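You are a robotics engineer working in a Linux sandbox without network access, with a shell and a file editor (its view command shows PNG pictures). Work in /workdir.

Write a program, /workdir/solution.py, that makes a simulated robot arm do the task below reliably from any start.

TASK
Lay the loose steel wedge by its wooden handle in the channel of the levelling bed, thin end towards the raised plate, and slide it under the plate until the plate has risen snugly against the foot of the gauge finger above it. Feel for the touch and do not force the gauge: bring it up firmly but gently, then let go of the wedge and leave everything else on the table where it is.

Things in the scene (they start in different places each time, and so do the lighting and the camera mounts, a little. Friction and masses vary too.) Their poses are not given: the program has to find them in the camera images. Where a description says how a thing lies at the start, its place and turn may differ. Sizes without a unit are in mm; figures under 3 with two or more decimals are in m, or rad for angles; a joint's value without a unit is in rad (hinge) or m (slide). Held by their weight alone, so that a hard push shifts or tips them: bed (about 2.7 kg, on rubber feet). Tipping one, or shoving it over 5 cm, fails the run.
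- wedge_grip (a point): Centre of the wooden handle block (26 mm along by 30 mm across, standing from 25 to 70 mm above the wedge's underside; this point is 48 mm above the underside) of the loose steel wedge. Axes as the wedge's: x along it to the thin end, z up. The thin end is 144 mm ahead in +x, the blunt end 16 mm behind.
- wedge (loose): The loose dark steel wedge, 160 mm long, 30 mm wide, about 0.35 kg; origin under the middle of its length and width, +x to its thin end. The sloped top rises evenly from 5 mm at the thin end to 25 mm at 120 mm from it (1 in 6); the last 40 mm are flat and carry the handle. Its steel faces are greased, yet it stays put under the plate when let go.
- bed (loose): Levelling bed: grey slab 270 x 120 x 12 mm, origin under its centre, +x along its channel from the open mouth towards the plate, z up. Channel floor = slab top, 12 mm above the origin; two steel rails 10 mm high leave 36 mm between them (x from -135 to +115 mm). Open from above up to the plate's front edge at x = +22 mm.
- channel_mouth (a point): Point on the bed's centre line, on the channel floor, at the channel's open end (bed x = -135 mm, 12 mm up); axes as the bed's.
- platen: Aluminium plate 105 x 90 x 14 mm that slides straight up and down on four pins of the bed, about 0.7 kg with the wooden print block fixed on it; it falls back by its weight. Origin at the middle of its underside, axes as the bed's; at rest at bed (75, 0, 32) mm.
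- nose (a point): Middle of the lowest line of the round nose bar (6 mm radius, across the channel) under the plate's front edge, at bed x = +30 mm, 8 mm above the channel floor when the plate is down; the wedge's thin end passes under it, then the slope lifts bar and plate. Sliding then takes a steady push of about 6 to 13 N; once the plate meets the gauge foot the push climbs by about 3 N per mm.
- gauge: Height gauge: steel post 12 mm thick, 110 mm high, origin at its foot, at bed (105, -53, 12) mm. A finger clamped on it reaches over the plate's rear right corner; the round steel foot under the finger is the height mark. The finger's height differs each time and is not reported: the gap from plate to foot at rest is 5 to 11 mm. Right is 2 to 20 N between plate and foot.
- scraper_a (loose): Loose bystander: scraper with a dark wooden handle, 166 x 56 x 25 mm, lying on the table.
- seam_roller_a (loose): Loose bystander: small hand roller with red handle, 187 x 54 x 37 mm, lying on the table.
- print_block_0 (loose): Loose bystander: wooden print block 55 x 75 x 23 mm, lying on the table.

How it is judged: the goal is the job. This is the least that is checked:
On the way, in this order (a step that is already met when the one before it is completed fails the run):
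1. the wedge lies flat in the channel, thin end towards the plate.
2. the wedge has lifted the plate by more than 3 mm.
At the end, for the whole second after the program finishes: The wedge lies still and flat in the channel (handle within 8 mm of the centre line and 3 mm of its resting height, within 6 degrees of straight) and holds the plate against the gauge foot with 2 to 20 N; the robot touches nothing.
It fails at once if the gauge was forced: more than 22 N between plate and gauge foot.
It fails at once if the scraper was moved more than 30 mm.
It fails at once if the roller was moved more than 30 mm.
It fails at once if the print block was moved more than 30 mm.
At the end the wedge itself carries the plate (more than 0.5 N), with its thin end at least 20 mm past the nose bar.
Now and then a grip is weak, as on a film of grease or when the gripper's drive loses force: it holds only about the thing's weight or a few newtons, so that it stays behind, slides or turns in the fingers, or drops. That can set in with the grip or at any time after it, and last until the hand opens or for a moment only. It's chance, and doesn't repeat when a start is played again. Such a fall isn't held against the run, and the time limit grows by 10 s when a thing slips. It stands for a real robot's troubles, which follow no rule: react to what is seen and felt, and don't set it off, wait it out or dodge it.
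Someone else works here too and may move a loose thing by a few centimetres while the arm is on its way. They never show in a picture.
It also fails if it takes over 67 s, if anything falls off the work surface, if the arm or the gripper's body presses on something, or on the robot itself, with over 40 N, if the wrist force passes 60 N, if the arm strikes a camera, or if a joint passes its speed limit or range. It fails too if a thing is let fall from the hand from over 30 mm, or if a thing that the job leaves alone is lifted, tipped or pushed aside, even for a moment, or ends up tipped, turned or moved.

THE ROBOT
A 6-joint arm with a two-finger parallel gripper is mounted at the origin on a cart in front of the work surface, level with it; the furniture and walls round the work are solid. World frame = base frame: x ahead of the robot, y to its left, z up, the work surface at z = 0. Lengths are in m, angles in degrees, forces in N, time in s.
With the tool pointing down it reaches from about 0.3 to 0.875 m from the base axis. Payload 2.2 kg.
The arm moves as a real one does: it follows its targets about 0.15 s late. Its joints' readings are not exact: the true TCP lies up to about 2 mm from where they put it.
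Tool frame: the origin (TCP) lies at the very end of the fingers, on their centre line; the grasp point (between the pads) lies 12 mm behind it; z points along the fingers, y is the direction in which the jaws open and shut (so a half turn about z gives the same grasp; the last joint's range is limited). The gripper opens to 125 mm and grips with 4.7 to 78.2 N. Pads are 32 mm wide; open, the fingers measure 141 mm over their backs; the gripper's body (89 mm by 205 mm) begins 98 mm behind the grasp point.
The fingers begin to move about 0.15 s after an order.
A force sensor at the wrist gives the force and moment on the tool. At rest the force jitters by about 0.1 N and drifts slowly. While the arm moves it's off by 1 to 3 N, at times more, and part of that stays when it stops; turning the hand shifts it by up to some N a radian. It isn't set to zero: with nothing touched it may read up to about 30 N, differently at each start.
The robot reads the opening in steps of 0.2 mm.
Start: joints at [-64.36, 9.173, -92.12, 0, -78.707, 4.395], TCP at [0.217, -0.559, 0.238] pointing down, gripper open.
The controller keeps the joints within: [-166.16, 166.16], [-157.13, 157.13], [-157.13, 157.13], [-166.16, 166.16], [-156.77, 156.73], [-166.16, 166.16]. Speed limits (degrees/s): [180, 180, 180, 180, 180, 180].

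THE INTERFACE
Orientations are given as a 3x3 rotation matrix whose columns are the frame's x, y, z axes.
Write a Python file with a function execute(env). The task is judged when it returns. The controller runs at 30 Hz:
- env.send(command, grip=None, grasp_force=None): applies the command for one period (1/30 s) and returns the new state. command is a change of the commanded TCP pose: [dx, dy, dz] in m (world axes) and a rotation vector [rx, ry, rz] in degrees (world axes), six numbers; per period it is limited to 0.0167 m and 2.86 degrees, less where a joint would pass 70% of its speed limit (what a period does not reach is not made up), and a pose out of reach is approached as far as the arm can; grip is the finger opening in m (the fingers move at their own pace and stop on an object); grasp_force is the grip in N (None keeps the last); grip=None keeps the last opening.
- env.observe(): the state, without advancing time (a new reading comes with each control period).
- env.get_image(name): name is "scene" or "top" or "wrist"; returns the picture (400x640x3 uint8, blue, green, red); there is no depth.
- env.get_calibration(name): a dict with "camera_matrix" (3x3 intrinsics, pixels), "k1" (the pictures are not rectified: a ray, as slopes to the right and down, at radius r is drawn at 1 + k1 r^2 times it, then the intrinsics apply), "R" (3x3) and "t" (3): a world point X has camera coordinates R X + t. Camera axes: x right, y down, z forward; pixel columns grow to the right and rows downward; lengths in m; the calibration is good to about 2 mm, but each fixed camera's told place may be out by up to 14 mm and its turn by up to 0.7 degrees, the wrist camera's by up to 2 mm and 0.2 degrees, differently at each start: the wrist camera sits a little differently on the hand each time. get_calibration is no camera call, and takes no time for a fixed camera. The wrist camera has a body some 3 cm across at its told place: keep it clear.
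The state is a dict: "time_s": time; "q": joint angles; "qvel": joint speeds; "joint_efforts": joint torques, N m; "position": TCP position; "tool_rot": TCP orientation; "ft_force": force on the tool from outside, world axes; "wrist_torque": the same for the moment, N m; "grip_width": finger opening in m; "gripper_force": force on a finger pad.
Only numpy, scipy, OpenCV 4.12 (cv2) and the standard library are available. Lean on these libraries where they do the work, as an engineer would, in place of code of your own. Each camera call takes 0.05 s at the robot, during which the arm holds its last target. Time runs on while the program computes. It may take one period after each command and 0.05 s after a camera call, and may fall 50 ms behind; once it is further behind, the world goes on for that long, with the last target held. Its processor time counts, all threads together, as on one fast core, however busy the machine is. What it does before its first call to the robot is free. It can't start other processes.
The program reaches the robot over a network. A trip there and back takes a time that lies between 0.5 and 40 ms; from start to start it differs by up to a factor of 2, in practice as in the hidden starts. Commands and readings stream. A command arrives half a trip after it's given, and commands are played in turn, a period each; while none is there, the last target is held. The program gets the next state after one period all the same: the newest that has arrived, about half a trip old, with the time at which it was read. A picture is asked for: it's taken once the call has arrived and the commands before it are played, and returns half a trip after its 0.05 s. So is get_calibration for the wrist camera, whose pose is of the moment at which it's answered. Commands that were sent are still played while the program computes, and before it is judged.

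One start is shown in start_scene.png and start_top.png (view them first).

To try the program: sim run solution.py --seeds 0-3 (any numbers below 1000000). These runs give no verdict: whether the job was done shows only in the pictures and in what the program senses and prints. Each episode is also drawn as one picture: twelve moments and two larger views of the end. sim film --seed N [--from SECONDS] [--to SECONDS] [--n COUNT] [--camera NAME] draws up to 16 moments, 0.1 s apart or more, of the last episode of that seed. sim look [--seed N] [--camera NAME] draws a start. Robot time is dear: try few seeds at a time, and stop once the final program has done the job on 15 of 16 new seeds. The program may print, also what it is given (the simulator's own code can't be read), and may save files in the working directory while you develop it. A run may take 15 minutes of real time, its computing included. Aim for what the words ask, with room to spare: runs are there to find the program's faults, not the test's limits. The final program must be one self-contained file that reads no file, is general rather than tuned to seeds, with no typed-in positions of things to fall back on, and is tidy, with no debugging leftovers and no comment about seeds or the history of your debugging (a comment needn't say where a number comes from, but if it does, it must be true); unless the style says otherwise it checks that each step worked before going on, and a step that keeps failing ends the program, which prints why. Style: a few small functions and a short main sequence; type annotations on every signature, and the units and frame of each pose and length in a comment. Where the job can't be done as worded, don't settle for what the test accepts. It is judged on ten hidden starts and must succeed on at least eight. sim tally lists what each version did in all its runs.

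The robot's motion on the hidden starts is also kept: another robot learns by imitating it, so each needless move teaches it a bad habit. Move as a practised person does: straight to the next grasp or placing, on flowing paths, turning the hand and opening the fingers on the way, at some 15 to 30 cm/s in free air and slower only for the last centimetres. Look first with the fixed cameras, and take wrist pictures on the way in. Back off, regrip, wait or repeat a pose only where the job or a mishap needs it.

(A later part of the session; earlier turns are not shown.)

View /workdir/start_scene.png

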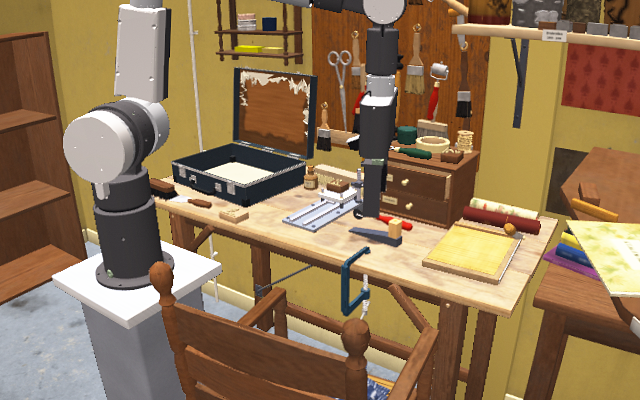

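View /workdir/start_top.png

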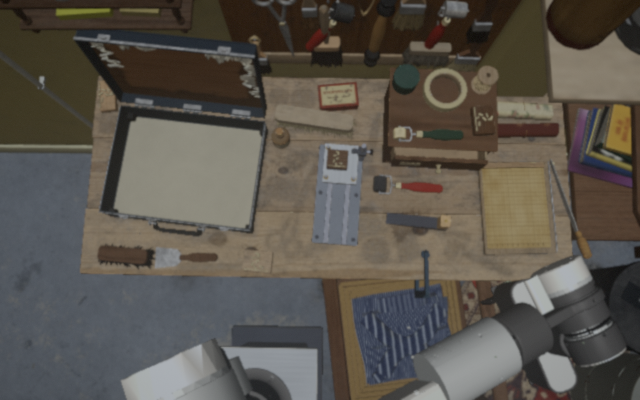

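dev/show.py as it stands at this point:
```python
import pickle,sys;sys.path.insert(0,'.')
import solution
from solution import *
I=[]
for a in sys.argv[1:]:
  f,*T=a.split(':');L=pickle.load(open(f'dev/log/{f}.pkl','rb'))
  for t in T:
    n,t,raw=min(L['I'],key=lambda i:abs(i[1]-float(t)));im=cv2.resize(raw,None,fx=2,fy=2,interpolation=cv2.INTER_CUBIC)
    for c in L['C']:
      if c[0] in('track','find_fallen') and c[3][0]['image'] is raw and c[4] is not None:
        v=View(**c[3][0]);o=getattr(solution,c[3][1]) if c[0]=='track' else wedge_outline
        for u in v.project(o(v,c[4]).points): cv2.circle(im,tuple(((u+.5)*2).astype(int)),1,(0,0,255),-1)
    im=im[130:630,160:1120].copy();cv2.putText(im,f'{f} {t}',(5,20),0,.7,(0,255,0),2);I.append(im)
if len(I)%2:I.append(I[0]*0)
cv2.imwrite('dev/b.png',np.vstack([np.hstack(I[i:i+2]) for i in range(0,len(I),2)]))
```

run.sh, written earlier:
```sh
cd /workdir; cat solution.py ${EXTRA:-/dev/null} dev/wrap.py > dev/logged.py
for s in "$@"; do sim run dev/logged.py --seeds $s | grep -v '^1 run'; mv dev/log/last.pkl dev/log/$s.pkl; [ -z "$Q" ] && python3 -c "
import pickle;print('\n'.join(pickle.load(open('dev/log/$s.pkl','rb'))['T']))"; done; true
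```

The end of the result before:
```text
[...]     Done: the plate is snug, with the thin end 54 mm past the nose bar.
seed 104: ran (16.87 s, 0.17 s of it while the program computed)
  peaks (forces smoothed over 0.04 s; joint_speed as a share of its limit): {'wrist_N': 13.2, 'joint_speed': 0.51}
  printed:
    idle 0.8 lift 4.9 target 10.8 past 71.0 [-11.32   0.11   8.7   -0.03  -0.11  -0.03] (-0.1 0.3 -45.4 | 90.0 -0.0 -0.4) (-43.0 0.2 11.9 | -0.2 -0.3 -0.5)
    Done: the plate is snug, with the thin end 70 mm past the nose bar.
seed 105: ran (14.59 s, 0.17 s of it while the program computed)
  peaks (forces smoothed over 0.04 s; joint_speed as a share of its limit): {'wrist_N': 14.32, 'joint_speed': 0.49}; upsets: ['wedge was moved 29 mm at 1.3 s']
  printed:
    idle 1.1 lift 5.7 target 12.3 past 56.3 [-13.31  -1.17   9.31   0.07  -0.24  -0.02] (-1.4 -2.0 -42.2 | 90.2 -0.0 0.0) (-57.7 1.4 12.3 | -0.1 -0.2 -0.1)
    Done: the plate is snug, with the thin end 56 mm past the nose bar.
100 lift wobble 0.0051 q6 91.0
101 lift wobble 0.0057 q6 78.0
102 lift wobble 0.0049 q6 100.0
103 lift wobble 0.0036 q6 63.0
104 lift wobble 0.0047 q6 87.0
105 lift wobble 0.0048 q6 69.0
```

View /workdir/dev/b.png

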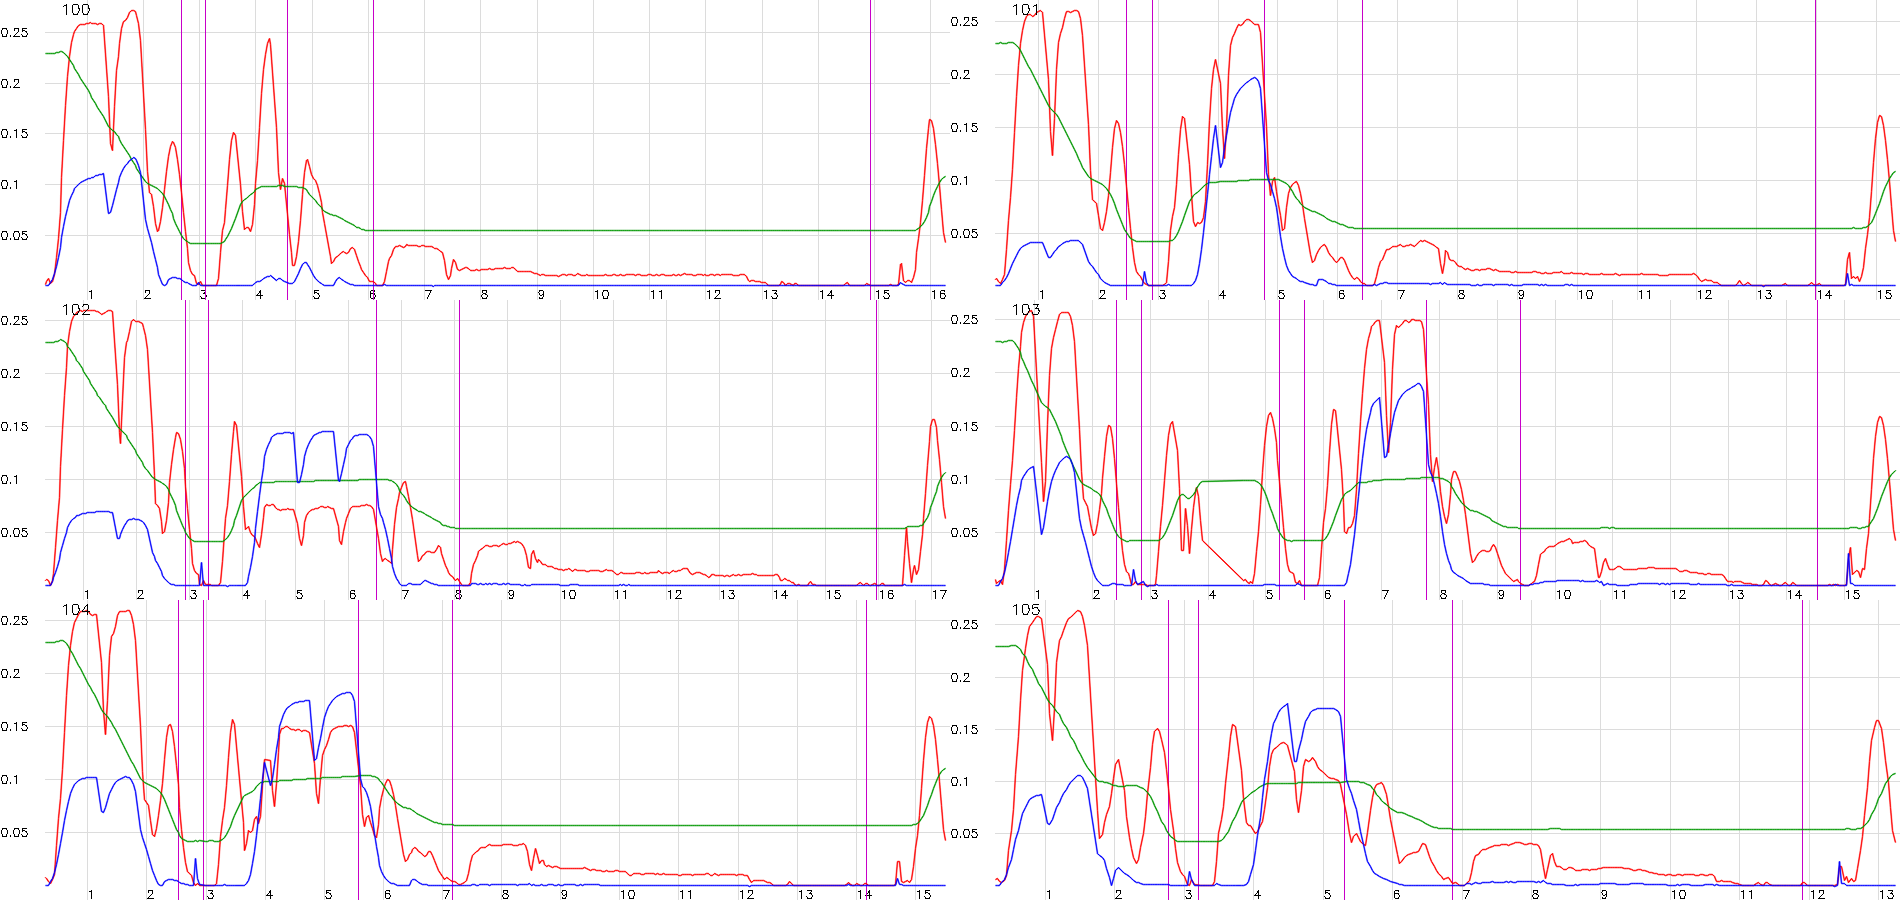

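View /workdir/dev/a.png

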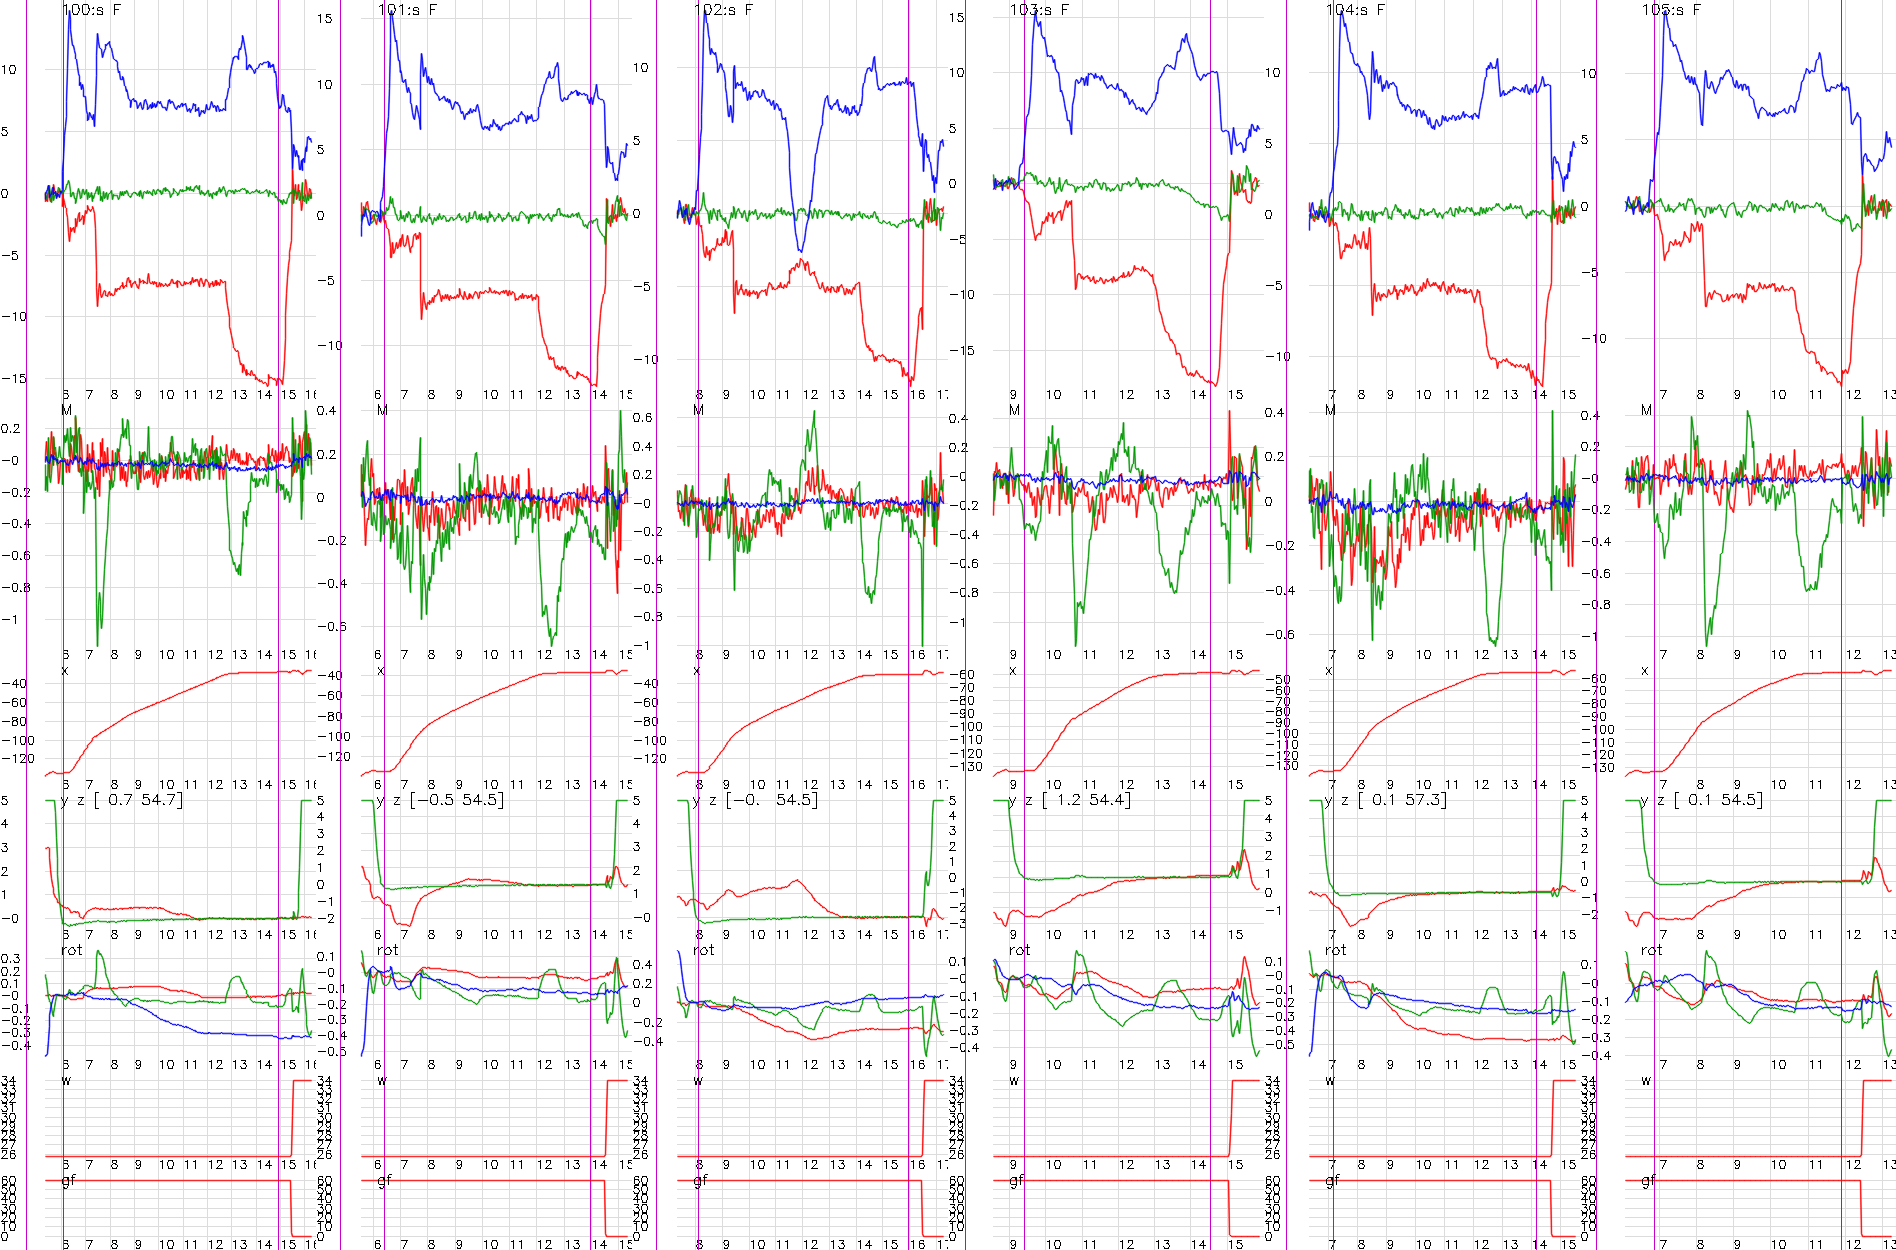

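```bash
cd /workdir; cat > dev/pull.py <<'E'

_rp=raise_plate
def raise_plate(robot,bed,free):
    w=_rp(robot,bed,free); let_go(robot)
    for _ in range(4): robot.settle()
    free=grasp_in_channel(robot,w,bed); p0=past_nose(robot.wedge,bed); R=[]
    for i in range(200):
        l=reaction(robot,bed,free); R.append(((past_nose(robot.wedge,bed)-p0)*1e3,l[0]-.24*l[2],l[2],l[4])); glide(robot,bed,l,-0.003)
    print(np.array(R).reshape(-1,8,4).mean(1).round(2).tolist()); return robot.wedge
E
Q=1 EXTRA=dev/pull.py bash dev/run.sh 105 | grep -v drawn
```

```text
seed 105: ran (25.37 s, 0.27 s of it while the program computed)
  peaks (forces smoothed over 0.04 s; joint_speed as a share of its limit): {'wrist_N': 15.08, 'joint_speed': 0.49}; upsets: ['wedge was moved 29 mm at 1.3 s']
  printed:
    idle 1.1 lift 5.8 target 12.6 past 56.8 [-13.92  -0.48   9.09  -0.05  -0.18  -0.04] (-1.4 -1.9 -42.2 | 90.2 -0.0 0.0) (-57.2 1.5 12.3 | -0.2 -0.3 -0.1)
    [[-0.01, -1.72, 4.31, 0.12], [-0.0, -0.54, 4.31, 0.27], [-0.04, 0.69, 3.9, 0.31], [-0.11, 3.24, 3.17, 0.24], [-0.19, 4.41, 4.55, 0.18], [-0.39, 4.47, 4.61, 0.06], [-0.42, 4.81, 6.71, 0.22], [-1.16, 3.77, 6.84, -0.09], [-2.93, 2.23, 8.05, -0.44], [-5.46, 2.07, 9.19, -0.46], [-7.28, 2.03, 9.12, -0.2], [-8.54, 2.04, 8.61, -0.01], [-9.35, 2.12, 8.61, 0.12], [-9.93, 1.9, 8.51, 0.08], [-10.56, 2.0, 7.93, 0.06], [-11.32, 1.98, 7.14, -0.01], [-12.31, 2.07, 6.28, -0.11], [-13.43, 2.21, 5.58, -0.13], [-14.18, 2.04, 5.88, 0.06], [-14.75, 2.04, 5.87, 0.11], [-15.3, 2.05, 5.72, 0.06], [-15.93, 2.13, 5.56, 0.03], [-16.62, 2.11, 5.78, 0.01], [-17.39, 2.14, 6.23, 0.03], [-18.01, 2.16, 6.6, 0.06]]
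    Done: the plate is snug, with the thin end 37 mm past the nose bar.
```

```bash
cd /workdir; sed -n '1,/^# -* motion/p' solution.py
```

```bash
cd /workdir; sim run solution.py --seeds 2000-2007
```

```text
"""Lay the wedge in the bed's channel and slide it in until the plate meets the gauge.

Units are m, s, N and rad. A pose is a 4x4 matrix that takes a thing's own frame to the
world (robot base) frame, unless its comment names another frame. The own frames are:
  hand:  origin at the TCP, x as the tool's, z from the fingertips up towards the wrist;
  wedge: origin on its underside below the handle's centre, x to the thin end, z up;
  bed:   origin under its centre, x along the channel towards the plate, z up.
A stance is a hand pose as six numbers: x, y, z (m, world) and yaw, pitch, roll (rad, ZYX).
"""
from dataclasses import dataclass, replace
from itertools import accumulate, product
from typing import Any, Callable, NamedTuple, Optional, Sequence

import cv2
import numpy as np
from numpy.linalg import inv, norm
from scipy.optimize import least_squares
from scipy.spatial.transform import Rotation

cv2.setNumThreads(1)
Array = np.ndarray


class Mishap(Exception):
    """A step did not work; the message says why."""


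# ------------------------------------------------------------------ geometry

def pose(shift: Sequence[float] = (0, 0, 0), turn: Sequence[float] = (0, 0, 0)) -> Array:
    """Pose from a position (m) and a rotation vector (rad), both in the parent frame."""
    matrix = np.eye(4)
    matrix[:3, :3] = cv2.Rodrigues(np.array(turn, float))[0]
    matrix[:3, 3] = shift
    return matrix


def apply(frame: Array, points: Array) -> Array:
    """Points (m) given in `frame`, expressed in its parent frame."""
    return points @ frame[:3, :3].T + frame[:3, 3]


def stance_pose(stance: Array) -> Array:
    """The hand's pose at a stance."""
    return pose(stance[:3], Rotation.from_euler("ZYX", stance[3:]).as_rotvec())


def base_angle(hand: Array) -> float:
    """Roughly the first joint's angle (rad) at the pose `hand`."""
    x, y, _ = apply(hand, WRIST)
    return float(np.arctan2(y, x) + np.arcsin(ARM_OFFSET / np.hypot(x, y)))


def wound(angle: float, near: float) -> float:
    """The same angle (rad), within half a turn of `near`."""
    return angle - 2 * np.pi * round((angle - near) / (2 * np.pi))


def stance_of(hand: Array) -> Array:
    """The stance for a hand pose, its yaw wound the way that the last joint can reach."""
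    yaw, pitch, roll = Rotation.from_matrix(hand[:3, :3]).as_euler("ZYX")
    return np.array([*hand[:3, 3], wound(yaw, base_angle(hand)), pitch, roll])


def wrist_allows(hand: Array) -> bool:
    """Whether the pose `hand` leaves the wrist bent and the last joint within its range."""
    wrist, base = apply(hand, WRIST) - SHOULDER, base_angle(hand)
    span = norm(wrist)
    dip = np.arccos(np.clip((span ** 2 + FOREARM ** 2 - UPPER_ARM ** 2) / (2 * span * FOREARM), -1, 1))
    dip -= np.arcsin(wrist[2] / span)
    forearm = np.array([np.cos(base), np.sin(base), -np.tan(dip)]) * np.cos(dip) @ hand[:3, :3]
    twist = wound(np.arctan2(-forearm[1], forearm[0]), stance_of(hand)[3] - base)
    return abs(twist) < TWIST_LIMIT and norm(forearm[:2]) > np.sin(LEAST_BEND)


def jacobian(joints: Array) -> Array:
    """The TCP's motion (m and rad, world axes) per rad of each joint, at these joint angles (rad)."""
    links = [pose(offset, np.multiply(axis, angle)) for (offset, axis), angle in zip(JOINTS, joints)]
    frames = np.array(list(accumulate(links, np.matmul)))
    axes = np.einsum("nij,nj->ni", frames[:, :3, :3], [axis for _, axis in JOINTS])
    return np.c_[np.cross(axes, frames[-1, :3, 3] - frames[:, :3, 3]), axes].T


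def tilt(frame: Array) -> float:
    """Angle (rad) between a frame's z axis and its parent's."""
    return float(np.arccos(min(frame[2, 2], 1)))


def levelled(frame: Array) -> Array:
    """The pose with the same origin and heading as `frame`, but with z straight up."""
    return pose(frame[:3, 3], (0, 0, np.arctan2(frame[1, 0], frame[0, 0])))


def box(x: Sequence[float], y: Sequence[float], z: Sequence[float]) -> Array:
    """Every point (m) with these coordinates; for two of each, the corners of a box."""
    return np.array(list(product(x, y, z)))


def hull(corners: Array) -> tuple[Array, Array]:
    """Indices of the convex hull of 2-D corners, and the outward normal of the side after each."""
    order = cv2.convexHull(corners.astype(np.float32), returnPoints=False).ravel()
    side = corners[np.roll(order, -1)] - corners[order]
    return order, side[:, ::-1] * (1, -1) / (norm(side, axis=1, keepdims=True) + 1e-9)


def depth_in(corners: Array, points: Array) -> Array:
    """How far 2-D points lie inside the convex hull of `corners` (same unit; negative outside)."""
    order, normals = hull(corners)
    return ((corners[order] * normals).sum(1) - points @ normals.T).min(-1)


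def clearance(corners: Array, points: Array) -> float:
    """Gap (m) seen from above between a convex thing and the nearest of some points (m, world)."""
    return float(-depth_in(corners[:, :2], points[:, :2]).max())


# The robot.
PERIOD = 1 / 30  # s
START = np.array([0.217, -0.559, 0.238, np.radians(-68.755), 0, 0])  # stance commanded at the start
SHOULDER = np.array([0, 0, 0.34])  # m, world
UPPER_ARM, FOREARM, ARM_OFFSET = 0.404, 0.544, 0.046  # m; the offset is sideways from the base axis
JOINTS = [(SHOULDER, (0, 0, 1)), ((0, 0.016, 0), (0, 1, 0)),  # offset (m) and axis in the link before
          ((0, 0, UPPER_ARM), (0, -1, 0)), ((0, 0, FOREARM), (0, 0, 1)),
          ((0, -0.062, 0), (0, -1, 0)), ((0, 0, 0.393), (0, 0, 1))]
TWIST_LIMIT, LEAST_BEND = np.radians(156), np.radians(18)  # of the last joint and the one before
SPEED, TURN_SPEED, RAMP = 0.26, np.radians(76), 0.4  # m/s, rad/s, s to get up to speed
# Parts of the hand (m, hand frame); the finger as it is with the jaws shut.
WRIST, SENSOR, PADS = box((0,), (0,), (0.393, 0.25, 0.012))
CAMERA = np.array([0.077, 0, 0.205])
FINGER = np.vstack([box((-0.016, 0.016), (0, 0.008), (0,)), box((-0.016, 0.012), (0, 0.016), (0.1,))])
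PALM = box((-0.04, 0.017), (-0.13, 0.13), (0.11,))  # as it covers the wrist picture
BODY_RIM = box((-0.036, 0, 0.036), np.linspace(-0.103, 0.103, 11), (0.11,))
# The fixed furniture (m, world): the bench's x and y range to search, and the chest to keep off.
BENCH = ((0.335, 0.76), (-0.62, 0.05))
CHEST = box((0.607, 0.9), (-0.575, -0.315), (0, 0.18))
# The wedge (m, wedge frame).
HEEL, TIP = -0.016, 0.144
STEEL = np.vstack([box((x,), (-0.015, 0.015), (z,)) for x, z in
                   [(HEEL, 0), (TIP, 0), (TIP, 0.005), (0.024, 0.025), (HEEL, 0.025)]])
HANDLE = box((-0.013, 0.013), (-0.015, 0.015), (0.025, 0.07))
HANDLE_TOP = HANDLE[1::2]
GRIP_POINT = np.array([0, 0, 0.053])
SEAT = np.array([0.04, 0, 0])  # below the centre of mass
# The bed (m, bed frame).
FLOOR, NOSE = 0.012, 0.03  # z of the channel floor, x of the nose bar
SLAB = box((-0.135, 0.135), (-0.06, 0.06), (0.001, FLOOR))
PLATE = np.vstack([box((0.0225, 0.1275), (-0.045, 0.045), (0.024, 0.052)),
                   box((0.05, 0.11), (-0.02, 0.04), (0.072,))])  # with its nose bar and block
PLATE_EDGE = box((0.0225,), np.linspace(-0.04, 0.04, 14), (0.046,))
GAUGE = box((0.09, 0.12), (-0.068, -0.038), (FLOOR, 0.122))
# The job.
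OPENING, GRIP_FORCE = 0.052, 60.0  # m, N
HOVER = 0.055  # m above a grip at which the hand travels, empty or with the wedge
LAID = pose((0.008 - TIP, 0, FLOOR))  # pose of the wedge when laid down, bed frame
STANDOFF = pose((-0.025, 0, HOVER - FLOOR)) @ LAID  # and where its way down begins, bed frame
WEDGE_WEIGHT, PLATE_WEIGHT = 3.4, 6.9  # N
SNUG = 10.0  # N aimed for between plate and gauge foot
PRESS = 6.5  # N on the floor while sliding, the wedge's weight included
FRICTION = 0.28  # of the greased steel, roughly
GIVE = np.array([0, 4e-4, 4e-4, 0.02, 0.03, 0.02])  # m/s per N and rad/s per N m, bed axes
# Stretches of the slide (m that the thin end is past the nose bar): before it meets the bar,
# while it lifts the plate short of the lowest gauge setting, and beyond the highest setting.
IDLE, LIFTING, DEEPEST = (-0.012, 0.012), (0.025, 0.044), 0.1
TRIES = 5
# Pictures.
CELL = 0.004  # m between the bench points that are searched
BLOOM = 0.4  # pixels by which blur moves an edge towards its dark side
FLAT, ANY_WAY = (0, 1, 5), (0, 1, 2, 3, 4, 5)  # freedoms of a fit: levelled x, y, z, turns about them


# -------------------------------------------------------------------- vision

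@dataclass
class View:
    """A picture with what is needed to draw the world into it."""
    image: Array
    calibration: dict
    camera: Array  # pose of the camera
    covers: list[Array]  # corners (m, world) of convex things that are in the way

    def project(self, points: Array) -> Array:
        """Pixels (column, row) of world points (m)."""
        local = (points - self.camera[:3, 3]) @ self.camera[:3, :3]
        ray = np.clip(local[..., :2] / np.maximum(local[..., 2:], 0.01), -1.7, 1.7)
        ray *= 1 + self.calibration["k1"] * (ray[..., :1] ** 2 + ray[..., 1:] ** 2)
        matrix = np.asarray(self.calibration["camera_matrix"])
        return ray @ matrix[:2, :2].T + matrix[:2, 2]

    def behind(self, place: Array, *parts: Array) -> "View":
        """This view, also covered by these parts (corners, m, own frame) of a thing at `place`."""
        return replace(self, covers=self.covers + [apply(place, part) for part in parts])

    def shows(self, points: Array) -> Array:
        """Which world points (m) fall in the picture, clear of the covers."""
        pixels = self.project(points)
        shown = np.all((pixels > 3) & (pixels < np.array(self.image.shape[1::-1]) - 4), axis=-1)
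        for cover in self.covers:
            shown &= depth_in(self.project(cover), pixels) < -3
        return shown

    def sample(self, pixels: Array) -> Array:
        """Colours at a 2-D array of pixels."""
        return cv2.remap(self.image, pixels.astype(np.float32), None, cv2.INTER_LINEAR,
                         borderMode=cv2.BORDER_REPLICATE).astype(np.float32)


class Edges(NamedTuple):
    """Where a thing's edges should show in a picture."""
    points: Array  # m, world
    normals: Array  # unit vectors in the picture
    colours: Array  # blue, green, red weights whose sum rises along each normal
    dark: Array  # whether each has dark steel on its inner side


class Match(NamedTuple):
    """A thing's pose, and the share of its expected edges that the picture bears out."""
    place: Array
    support: float


Outline = Callable[[View, Array], Edges]


def silhouette(view: View, corners: Array) -> tuple[Array, Array]:
    """Points (m, world) round a convex solid's outline, and their outward normals in the picture."""
    order, normals = hull(view.project(corners))
    starts, ends = corners[order], corners[np.roll(order, -1)]
    counts = np.minimum(50 * np.sqrt(norm(ends - starts, axis=1)),
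                        0.7 * norm(view.project(ends) - view.project(starts), axis=1)).astype(int)
    points = [np.linspace(a, b, n + 2)[1:-1] for a, b, n in zip(starts, ends, counts)]
    return np.vstack(points), np.repeat(normals, counts, axis=0)


def wedge_outline(view: View, wedge: Array) -> Edges:
    """Edges of the dark steel, and of the handle's bright top, for the pose `wedge`."""
    steel, handle, top = (apply(wedge, part) for part in (STEEL, HANDLE, HANDLE_TOP))
    (outer, out), (rim, off_handle), (crest, off_top) = (silhouette(view, p) for p in (steel, handle, top))
    points, normals = np.vstack([outer, rim, crest]), np.vstack([out, -off_handle, -off_top])
    dark = np.arange(len(points)) < len(outer) + len(rim)
    colours = np.where(dark[:, None], (-1, 0, 2), (0, 1, 0))
    in_front = (inv(wedge) @ view.camera)[2, 3] > HANDLE[0, 2]  # whether the handle hides the steel
    lit = tilt(wedge) < 0.7  # whether the handle's top faces the light
    keep = view.shows(points) & np.r_[(depth_in(view.project(handle), view.project(outer)) < -1) | ~in_front,
                                      (depth_in(view.project(steel), view.project(rim)) > 1) & in_front,
                                      (depth_in(view.project(handle), view.project(crest)) > 2) & lit]
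    return Edges(points[keep], normals[keep], colours[keep], dark[keep])


def bed_outline(view: View, bed: Array) -> Edges:
    """Edges of the grey slab against the wood, and the bright plate's front, for the pose `bed`."""
    outer, outward = silhouette(view, apply(bed, SLAB))
    front = apply(bed, PLATE_EDGE)
    side = view.project(front[-1]) - view.project(front[0])
    normals = np.vstack([outward, np.tile(side[::-1] * (-1, 1) / (norm(side) + 1e-9), (len(front), 1))])
    colours = np.repeat([(-1, 0, 1), (0, 1, 0)], (len(outer), len(front)), axis=0)
    keep = np.r_[view.behind(bed, PLATE, GAUGE).shows(outer), view.shows(front)]
    return Edges(np.vstack([outer, front])[keep], normals[keep], colours[keep], np.zeros(keep.sum(), bool))


def snap(view: View, edges: Edges, reach: int) -> tuple[Array, Array]:
    """The sharpest pixel within `reach` pixels across each edge, and whether it is sharp enough."""
    steps = np.arange(-reach - 1, reach + 1.1, 0.25)
    pixels = view.project(edges.points)
    colours = view.sample(pixels[:, None] + steps[:, None] * edges.normals[:, None])
    profile = np.einsum("nsc,nc->ns", colours, edges.colours)
    rise = profile[:, 8:] - profile[:, :-8]
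    darkness = np.where(edges.dark[:, None], (colours[:, :-8, 2] + 10) ** -2, 1)
    best = np.argmax(rise * darkness * (1 - 0.4 * (steps[4:-4] / reach) ** 2), axis=1)
    strength = rise[np.arange(len(best)), best]
    return (pixels + (steps[4 + best, None] + BLOOM) * edges.normals,
            strength > max(8, 0.2 * np.percentile(strength, 80)))


def fit(view: View, outline: Outline, place: Array, freedoms: Sequence[int] = FLAT) -> Match:
    """Move the pose `place` on to the picture's nearby edges."""
    axes = np.diag([0.003] * 3 + [0.03] * 3)[list(freedoms)]  # m, rad
    for reach in (8, 8, 5, 5, 3) if freedoms == ANY_WAY else (8, 5, 3):
        edges = outline(view, place)
        if len(edges.points) < 20:
            return Match(place, 0.0)
        found, sharp = snap(view, edges, reach)
        frame = levelled(place)
        own = apply(inv(frame), edges.points)

        def misses(change: Array) -> Array:
            pixels = view.project(apply(frame @ pose(*np.split(change @ axes, 2)), own))
            return np.r_[((pixels - found) * edges.normals).sum(1) * sharp, 0.3 * change]

        result = least_squares(misses, np.zeros(len(axes)), loss="soft_l1" if reach > 5 else "cauchy",
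                               ftol=1e-3, max_nfev=15)
        place = frame @ pose(*np.split(result.x @ axes, 2)) @ inv(frame) @ place
    return Match(place, float(np.mean(sharp & (np.abs(result.fun[:len(sharp)]) < 1.5))))


def scan(view: View, outline: Outline, place: Array) -> Array:
    """The pose on a coarse grid round `place` whose outline has the most contrast."""
    shifts = box(*[np.arange(-0.06, 0.061, 0.0075)] * 2, (0,))  # m, world
    best = (-np.inf, place)
    for yaw in np.radians(np.arange(-21, 22, 7)):
        turned = pose(place[:3, 3], (0, 0, yaw)) @ pose(-place[:3, 3]) @ place
        points, normals, colours, _ = (part[::2] for part in outline(view, turned))
        if len(points) == 0:
            continue
        pixels = view.project(points + shifts[:, None])
        step = view.sample(pixels + 5 * normals) - view.sample(pixels - 5 * normals)
        score = np.tanh(np.einsum("snc,nc->sn", step, colours) / 60).mean(1)
        if score.max() > best[0]:
            best = (score.max(), pose(shifts[score.argmax()]) @ turned)
    return best[1]


def locate(view: View, outline: Outline, place: Array) -> Match:
    """The best match within some centimetres of the pose `place`."""
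    match = fit(view, outline, place)
    if match.support > 0.88:
        return match
    return max(match, fit(view, outline, scan(view, outline, place)), key=lambda m: m.support)


def track(view: View, outline: Outline, place: Array) -> Optional[Array]:
    """The pose of a thing last seen at the pose `place`, or None if the picture does not show it."""
    match = locate(view, outline, place)
    return match.place if match.support > 0.7 else None


def greyness(view: View, dark: bool) -> tuple[Array, Array, Array]:
    """A grid of bench points (m, world), how grey (and dark) each looks from 0 to 1, and which show."""
    grid = np.stack(np.meshgrid(np.arange(*BENCH[0], CELL), np.arange(*BENCH[1], CELL), FLOOR,
                                indexing="ij"), -1)[:, :, 0]
    shown = view.shows(grid)
    logs = np.log(view.sample(view.project(grid)) + 8)
    logs -= np.median(logs[shown], axis=0)
    shade = np.interp(logs[..., 1], (-0.35, -0.1), (1, 0)) if dark else 1
    return grid, np.clip((logs[..., 0] - logs[..., 2]) / 0.2, 0, 1) * shade * shown, shown


def grey_patches(view: View, length: float, width: float, dark: bool) -> list[Array]:
    """Poses of the likeliest dark or light grey rectangles of this size (m) on the wooden bench."""
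    grid, likeness, _ = greyness(view, dark)
    border = 0.012  # m
    span = int((np.hypot(length, width) / 2 + border) / CELL) + 1
    x, y = np.mgrid[-span:span + 1, -span:span + 1] * CELL
    yaws, scores = np.radians(np.arange(0, 180, 7.5)), []
    for yaw in yaws:
        outside = np.maximum(np.abs(x * np.cos(yaw) + y * np.sin(yaw)) - length / 2,
                             np.abs(y * np.cos(yaw) - x * np.sin(yaw)) - width / 2)
        inner, ring = outside < 0, (outside > 0) & (outside < border)
        scores.append(cv2.filter2D(likeness, -1, inner / inner.sum() - ring / ring.sum(),
                                   borderType=cv2.BORDER_CONSTANT))
    score, turn, patches = np.max(scores, axis=0), yaws[np.argmax(scores, axis=0)], []
    enough = 0.7 * score.max()
    while score.max() >= enough and len(patches) < 6:
        column, row = cv2.minMaxLoc(score)[3]
        patches += [pose((*grid[row, column, :2], 0), (0, 0, turn[row, column] - end))
                    for end in (0, np.pi)]
        cv2.circle(score, (column, row), span, -1.0, -1)
    return patches


def on_bench(wedge: Array) -> Array:
    """The pose `wedge`, moved up or down until the steel touches the bench."""
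    return pose((0, 0, -apply(wedge, STEEL)[:, 2].min())) @ wedge


def find_wedge(view: View) -> Array:
    """The wedge's pose from an overhead view; the light handle tells its ends apart."""
    def merit(match: Match) -> float:
        top = view.sample(view.project(apply(match.place, HANDLE_TOP[None] * (0.5, 0.5, 1))))
        return match.support + 0.5 * top[..., 1].mean() / view.image[::8, ::8, 1].mean()

    matches = [fit(view, wedge_outline, patch @ pose((-0.076, 0, 0)))
               for patch in grey_patches(view, 0.136, 0.03, dark=True)]
    matches = [m for m in matches if m.support > 0.6 and clearance(CHEST, apply(m.place, STEEL)) > -0.03]
    if not matches:
        raise Mishap("the wedge is not to be seen standing on the bench")
    return max(matches, key=merit).place


def find_fallen(view: View, near: Array) -> Optional[Array]:
    """The pose of a wedge that came down near the pose `near`: upright, on its side or askew."""
    grid, likeness, shown = greyness(view, dark=True)
    pixels, gain = view.project(grid[shown]), (likeness[shown] - 0.5) / 300

    def merit(match: Match) -> float:
        steel, handle = (depth_in(view.project(apply(match.place, p)), pixels) > 0 for p in (STEEL, HANDLE))
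        return match.support + gain[steel & ~handle].sum()

    guesses = [on_bench(patch @ pose((back, 0, 0), (roll, 0, 0)) @ pose((0, 0, -0.01)))
               for patch in grey_patches(view, 0.15, 0.03, dark=True)
               if norm(patch[:3, 3] - apply(near, SEAT)) < 0.18
               for back, roll in product((-0.044, -0.064, -0.084), (0, -np.pi / 2, np.pi / 2))]
    lying = sorted((fit(view, wedge_outline, guess) for guess in (on_bench(near), *guesses)), key=merit)[-3:]
    askew = [fit(view, wedge_outline, match.place @ pose(turn=(roll, 0, 0)), ANY_WAY)
             for match, roll in product(lying, (0, -0.35, 0.35))]
    lying += [fit(view, wedge_outline, pose((0, 0, FLOOR)) @ match.place) for match in lying]
    matches = lying + [Match(place, support - 0.06) for place, support in askew]  # these must do better
    matches = [m for m in matches if m.support > 0.72 and abs(m.place[2, 0]) < 0.2
               and -0.008 < apply(m.place, STEEL)[:, 2].min() < 0.028]
    return max(matches, key=merit).place if matches else None


def find_bed(view: View) -> Array:
    """The bed's pose from an overhead view."""
    patches = grey_patches(view, 0.27, 0.12, dark=False)
    match = max((locate(view, bed_outline, patch) for patch in patches), key=lambda m: m.support)
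    if match.support < 0.6:
        raise Mishap("the bed is not to be seen")
    return match.place


# -------------------------------------------------------------------- motion
```

```text
seed 2000: ran (15.77 s, 0.12 s of it while the program computed)
  peaks (forces smoothed over 0.04 s; joint_speed as a share of its limit): {'wrist_N': 15.71, 'joint_speed': 0.49}; upsets: ['wedge was moved 18 mm at 1.0 s']
  printed:
    Done: the plate is snug, with the thin end 68 mm past the nose bar.
seed 2001: ran (17.23 s, 0.1 s of it while the program computed)
  peaks (forces smoothed over 0.04 s; joint_speed as a share of its limit): {'wrist_N': 15.97, 'joint_speed': 0.38}
  printed:
    Done: the plate is snug, with the thin end 79 mm past the nose bar.
seed 2002: ran (28.97 s, 1.33 s of it while the program computed)
  peaks (forces smoothed over 0.04 s; joint_speed as a share of its limit): {'wrist_N': 16.25, 'joint_speed': 0.51}
  printed:
    Mishap: the wedge may not lie flat on the channel floor.
    Mishap: the wedge slipped in the fingers.
    Done: the plate is snug, with the thin end 58 mm past the nose bar.
seed 2003: ran (18.77 s, 0.08 s of it while the program computed)
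  peaks (forces smoothed over 0.04 s; joint_speed as a share of its limit): {'wrist_N': 19.59, 'joint_speed': 0.61}
  printed:
    Stopped: the wedge is not seen lying in the channel.
seed 2004: ran (15.04 s, 0.1 s of it while the program computed)
  peaks (forces smoothed over 0.04 s; joint_speed as a share of its limit): {'wrist_N': 13.24, 'joint_speed': 0.33}; upsets: ['wedge was moved 35 mm at 0.9 s']
  printed:
    Done: the plate is snug, with the thin end 56 mm past the nose bar.
seed 2005: ran (15.85 s, 0.11 s of it while the program computed)
  peaks (forces smoothed over 0.04 s; joint_speed as a share of its limit): {'wrist_N': 17.32, 'joint_speed': 0.55}; upsets: ['wedge was moved 27 mm at 1.4 s']
  printed:
    Done: the plate is snug, with the thin end 65 mm past the nose bar.
seed 2006: ran (16.94 s, 0.1 s of it while the program computed)
  peaks (forces smoothed over 0.04 s; joint_speed as a share of its limit): {'wrist_N': 16.81, 'joint_speed': 0.54}; upsets: ['wedge was moved 24 mm at 1.0 s']
  printed:
    Done: the plate is snug, with the thin end 75 mm past the nose bar.
seed 2007: ran (15.67 s, 0.09 s of it while the program computed)
  peaks (forces smoothed over 0.04 s; joint_speed as a share of its limit): {'wrist_N': 17.56, 'joint_speed': 0.34}; upsets: ['wedge was moved 34 mm at 1.0 s']
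  printed:
    Done: the plate is snug, with the thin end 66 mm past the nose bar.
seed 2000 drawn, picture: /workdir/pics/film_53_2000.png
seed 2001 drawn, picture: /workdir/pics/film_53_2001.png
seed 2002 drawn, picture: /workdir/pics/film_53_2002.png
seed 2003 drawn, picture: /workdir/pics/film_53_2003.png
seed 2004 drawn, picture: /workdir/pics/film_53_2004.png
seed 2005 drawn, picture: /workdir/pics/film_53_2005.png
seed 2006 drawn, picture: /workdir/pics/film_53_2006.png
seed 2007 drawn, picture: /workdir/pics/film_53_2007.png
8 run
```

View /workdir/pics/film_53_2003.png

```bash
cd /workdir; f=$(sim film --seed 2002 --from 3 --to 18 --n 16 --camera wrist | cut -d' ' -f2); cp $f dev/c.png; bash dev/run.sh 2003 | grep -v 'None \[0.0, 0.0'; python3 dev/show.py 2003:3:99
```

View /workdir/dev/c.png

View /workdir/dev/b.png

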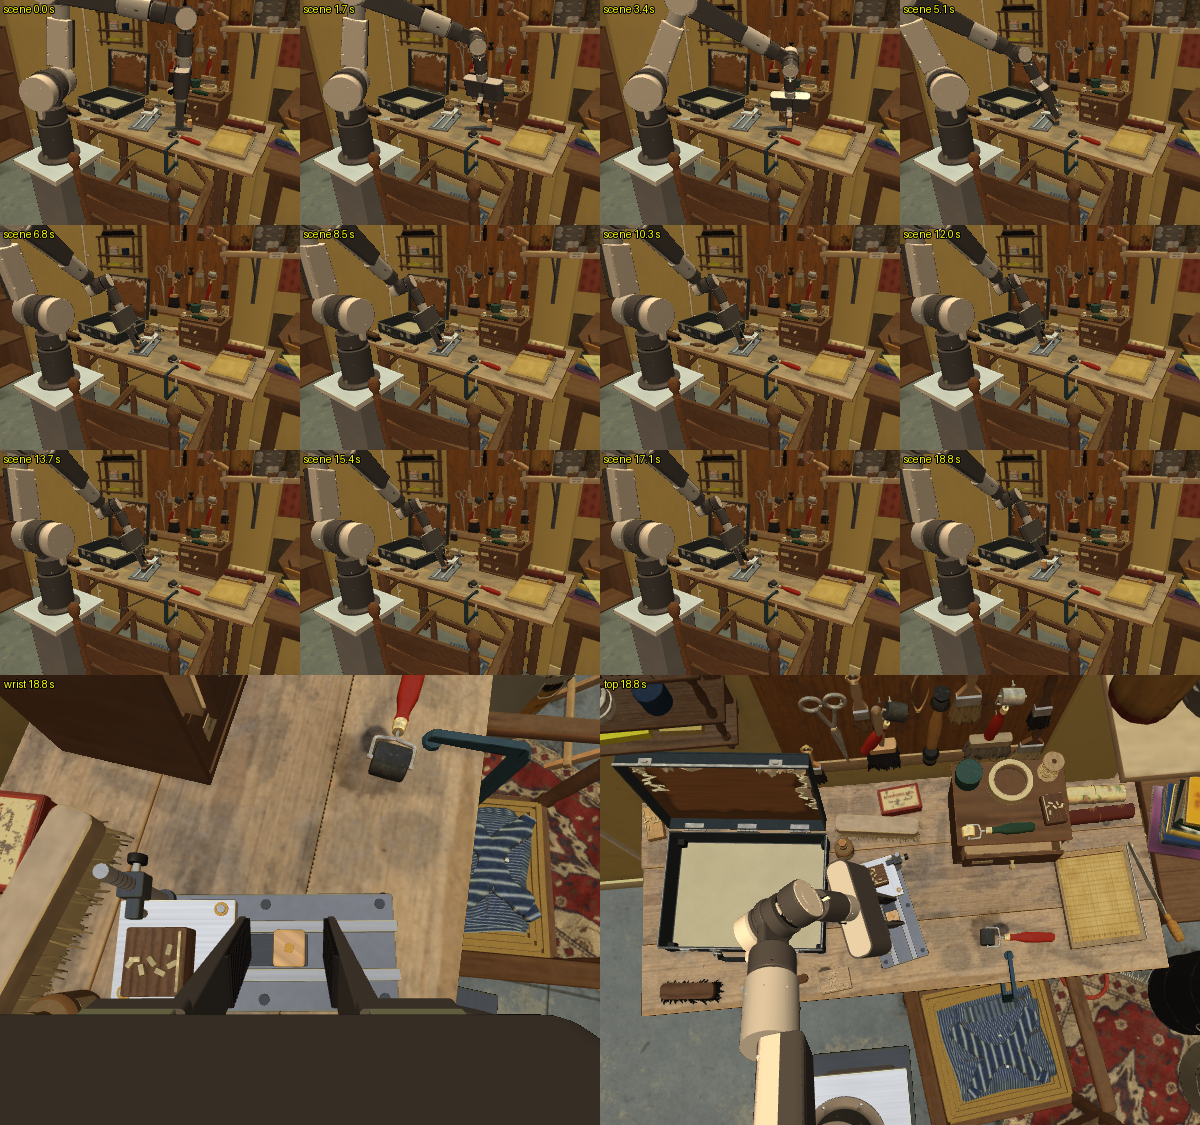

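```text
seed 2003: ran (18.7 s, 0.15 s of it while the program computed)
  peaks (forces smoothed over 0.04 s; joint_speed as a share of its limit): {'wrist_N': 19.65, 'joint_speed': 0.61}
  printed:
    idle 1.7 lift 7.7 target 16.5 past 86.0 [-1.721e+01 -6.800e-01  7.870e+00  1.100e-01 -2.500e-01  1.000e-02] (-25.8 -0.3 -35.9 | 89.5 0.2 25.0) (-28.0 -0.5 12.4 | -0.9 -0.4 -0.3)
    Stopped: the wedge is not seen lying in the channel.
seed 2003 drawn, picture: /workdir/pics/film_54_2003.png
0.12 find_wedge (556.2 -429.3 0.0 | 111.3 0.0 0.0)  60ms
0.17 find_bed (529.7 -145.1 0.0 | 12.7 0.0 0.0)  77ms
0.22 track (561.1 -435.6 0.0 | 110.9 0.0 0.0) [1.0] 14ms
1.41 track (560.6 -435.9 0.0 | 111.0 0.0 0.0) [0.99] 17ms
2.08 track (561.9 -435.5 0.0 | 111.5 0.0 0.0) [0.98] 14ms
2.74 reach (561.9 -435.5 0.0 | 111.5 0.0 0.0)  
3.17 track (560.1 -437.2 0.0 | 111.0 0.0 0.0) [1.0] 13ms
3.17 fit (560.1 -437.2 -0.1 | 111.0 0.0 -0.4) 1.0  10ms
3.17 grasp None  
3.77 slippage 0.0002 [1.0] 11ms
3.77 track (531.6 -144.2 0.0 | 12.2 0.0 0.0) [0.91] 11ms
3.77 detour [-0.0195 -0.0044 -0.      0.      0.      0.    ]  
4.62 slippage 0.0 [0.97] 11ms
4.62 track (532.6 -147.3 0.0 | 12.5 0.0 0.0) [0.78, 0.76] 35ms
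5.79 slippage 0.0002 [0.97] 11ms
5.79 track (535.6 -151.3 0.0 | 11.8 0.0 0.0) [0.98] 11ms
5.79 carry (535.6 -151.3 0.0 | 11.8 0.0 0.0)  
6.53 slippage 0.0006 [0.89] 11ms
6.53 track (536.6 -150.5 0.0 | 12.7 0.0 0.0) [0.98] 11ms
7.33 lower 0.0004 [-3.2505 -0.9139  2.4249  0.9763  0.3509 -0.0586]  
15.99 slide True  
17.35 track None [0.67, 0.36] 41ms
```

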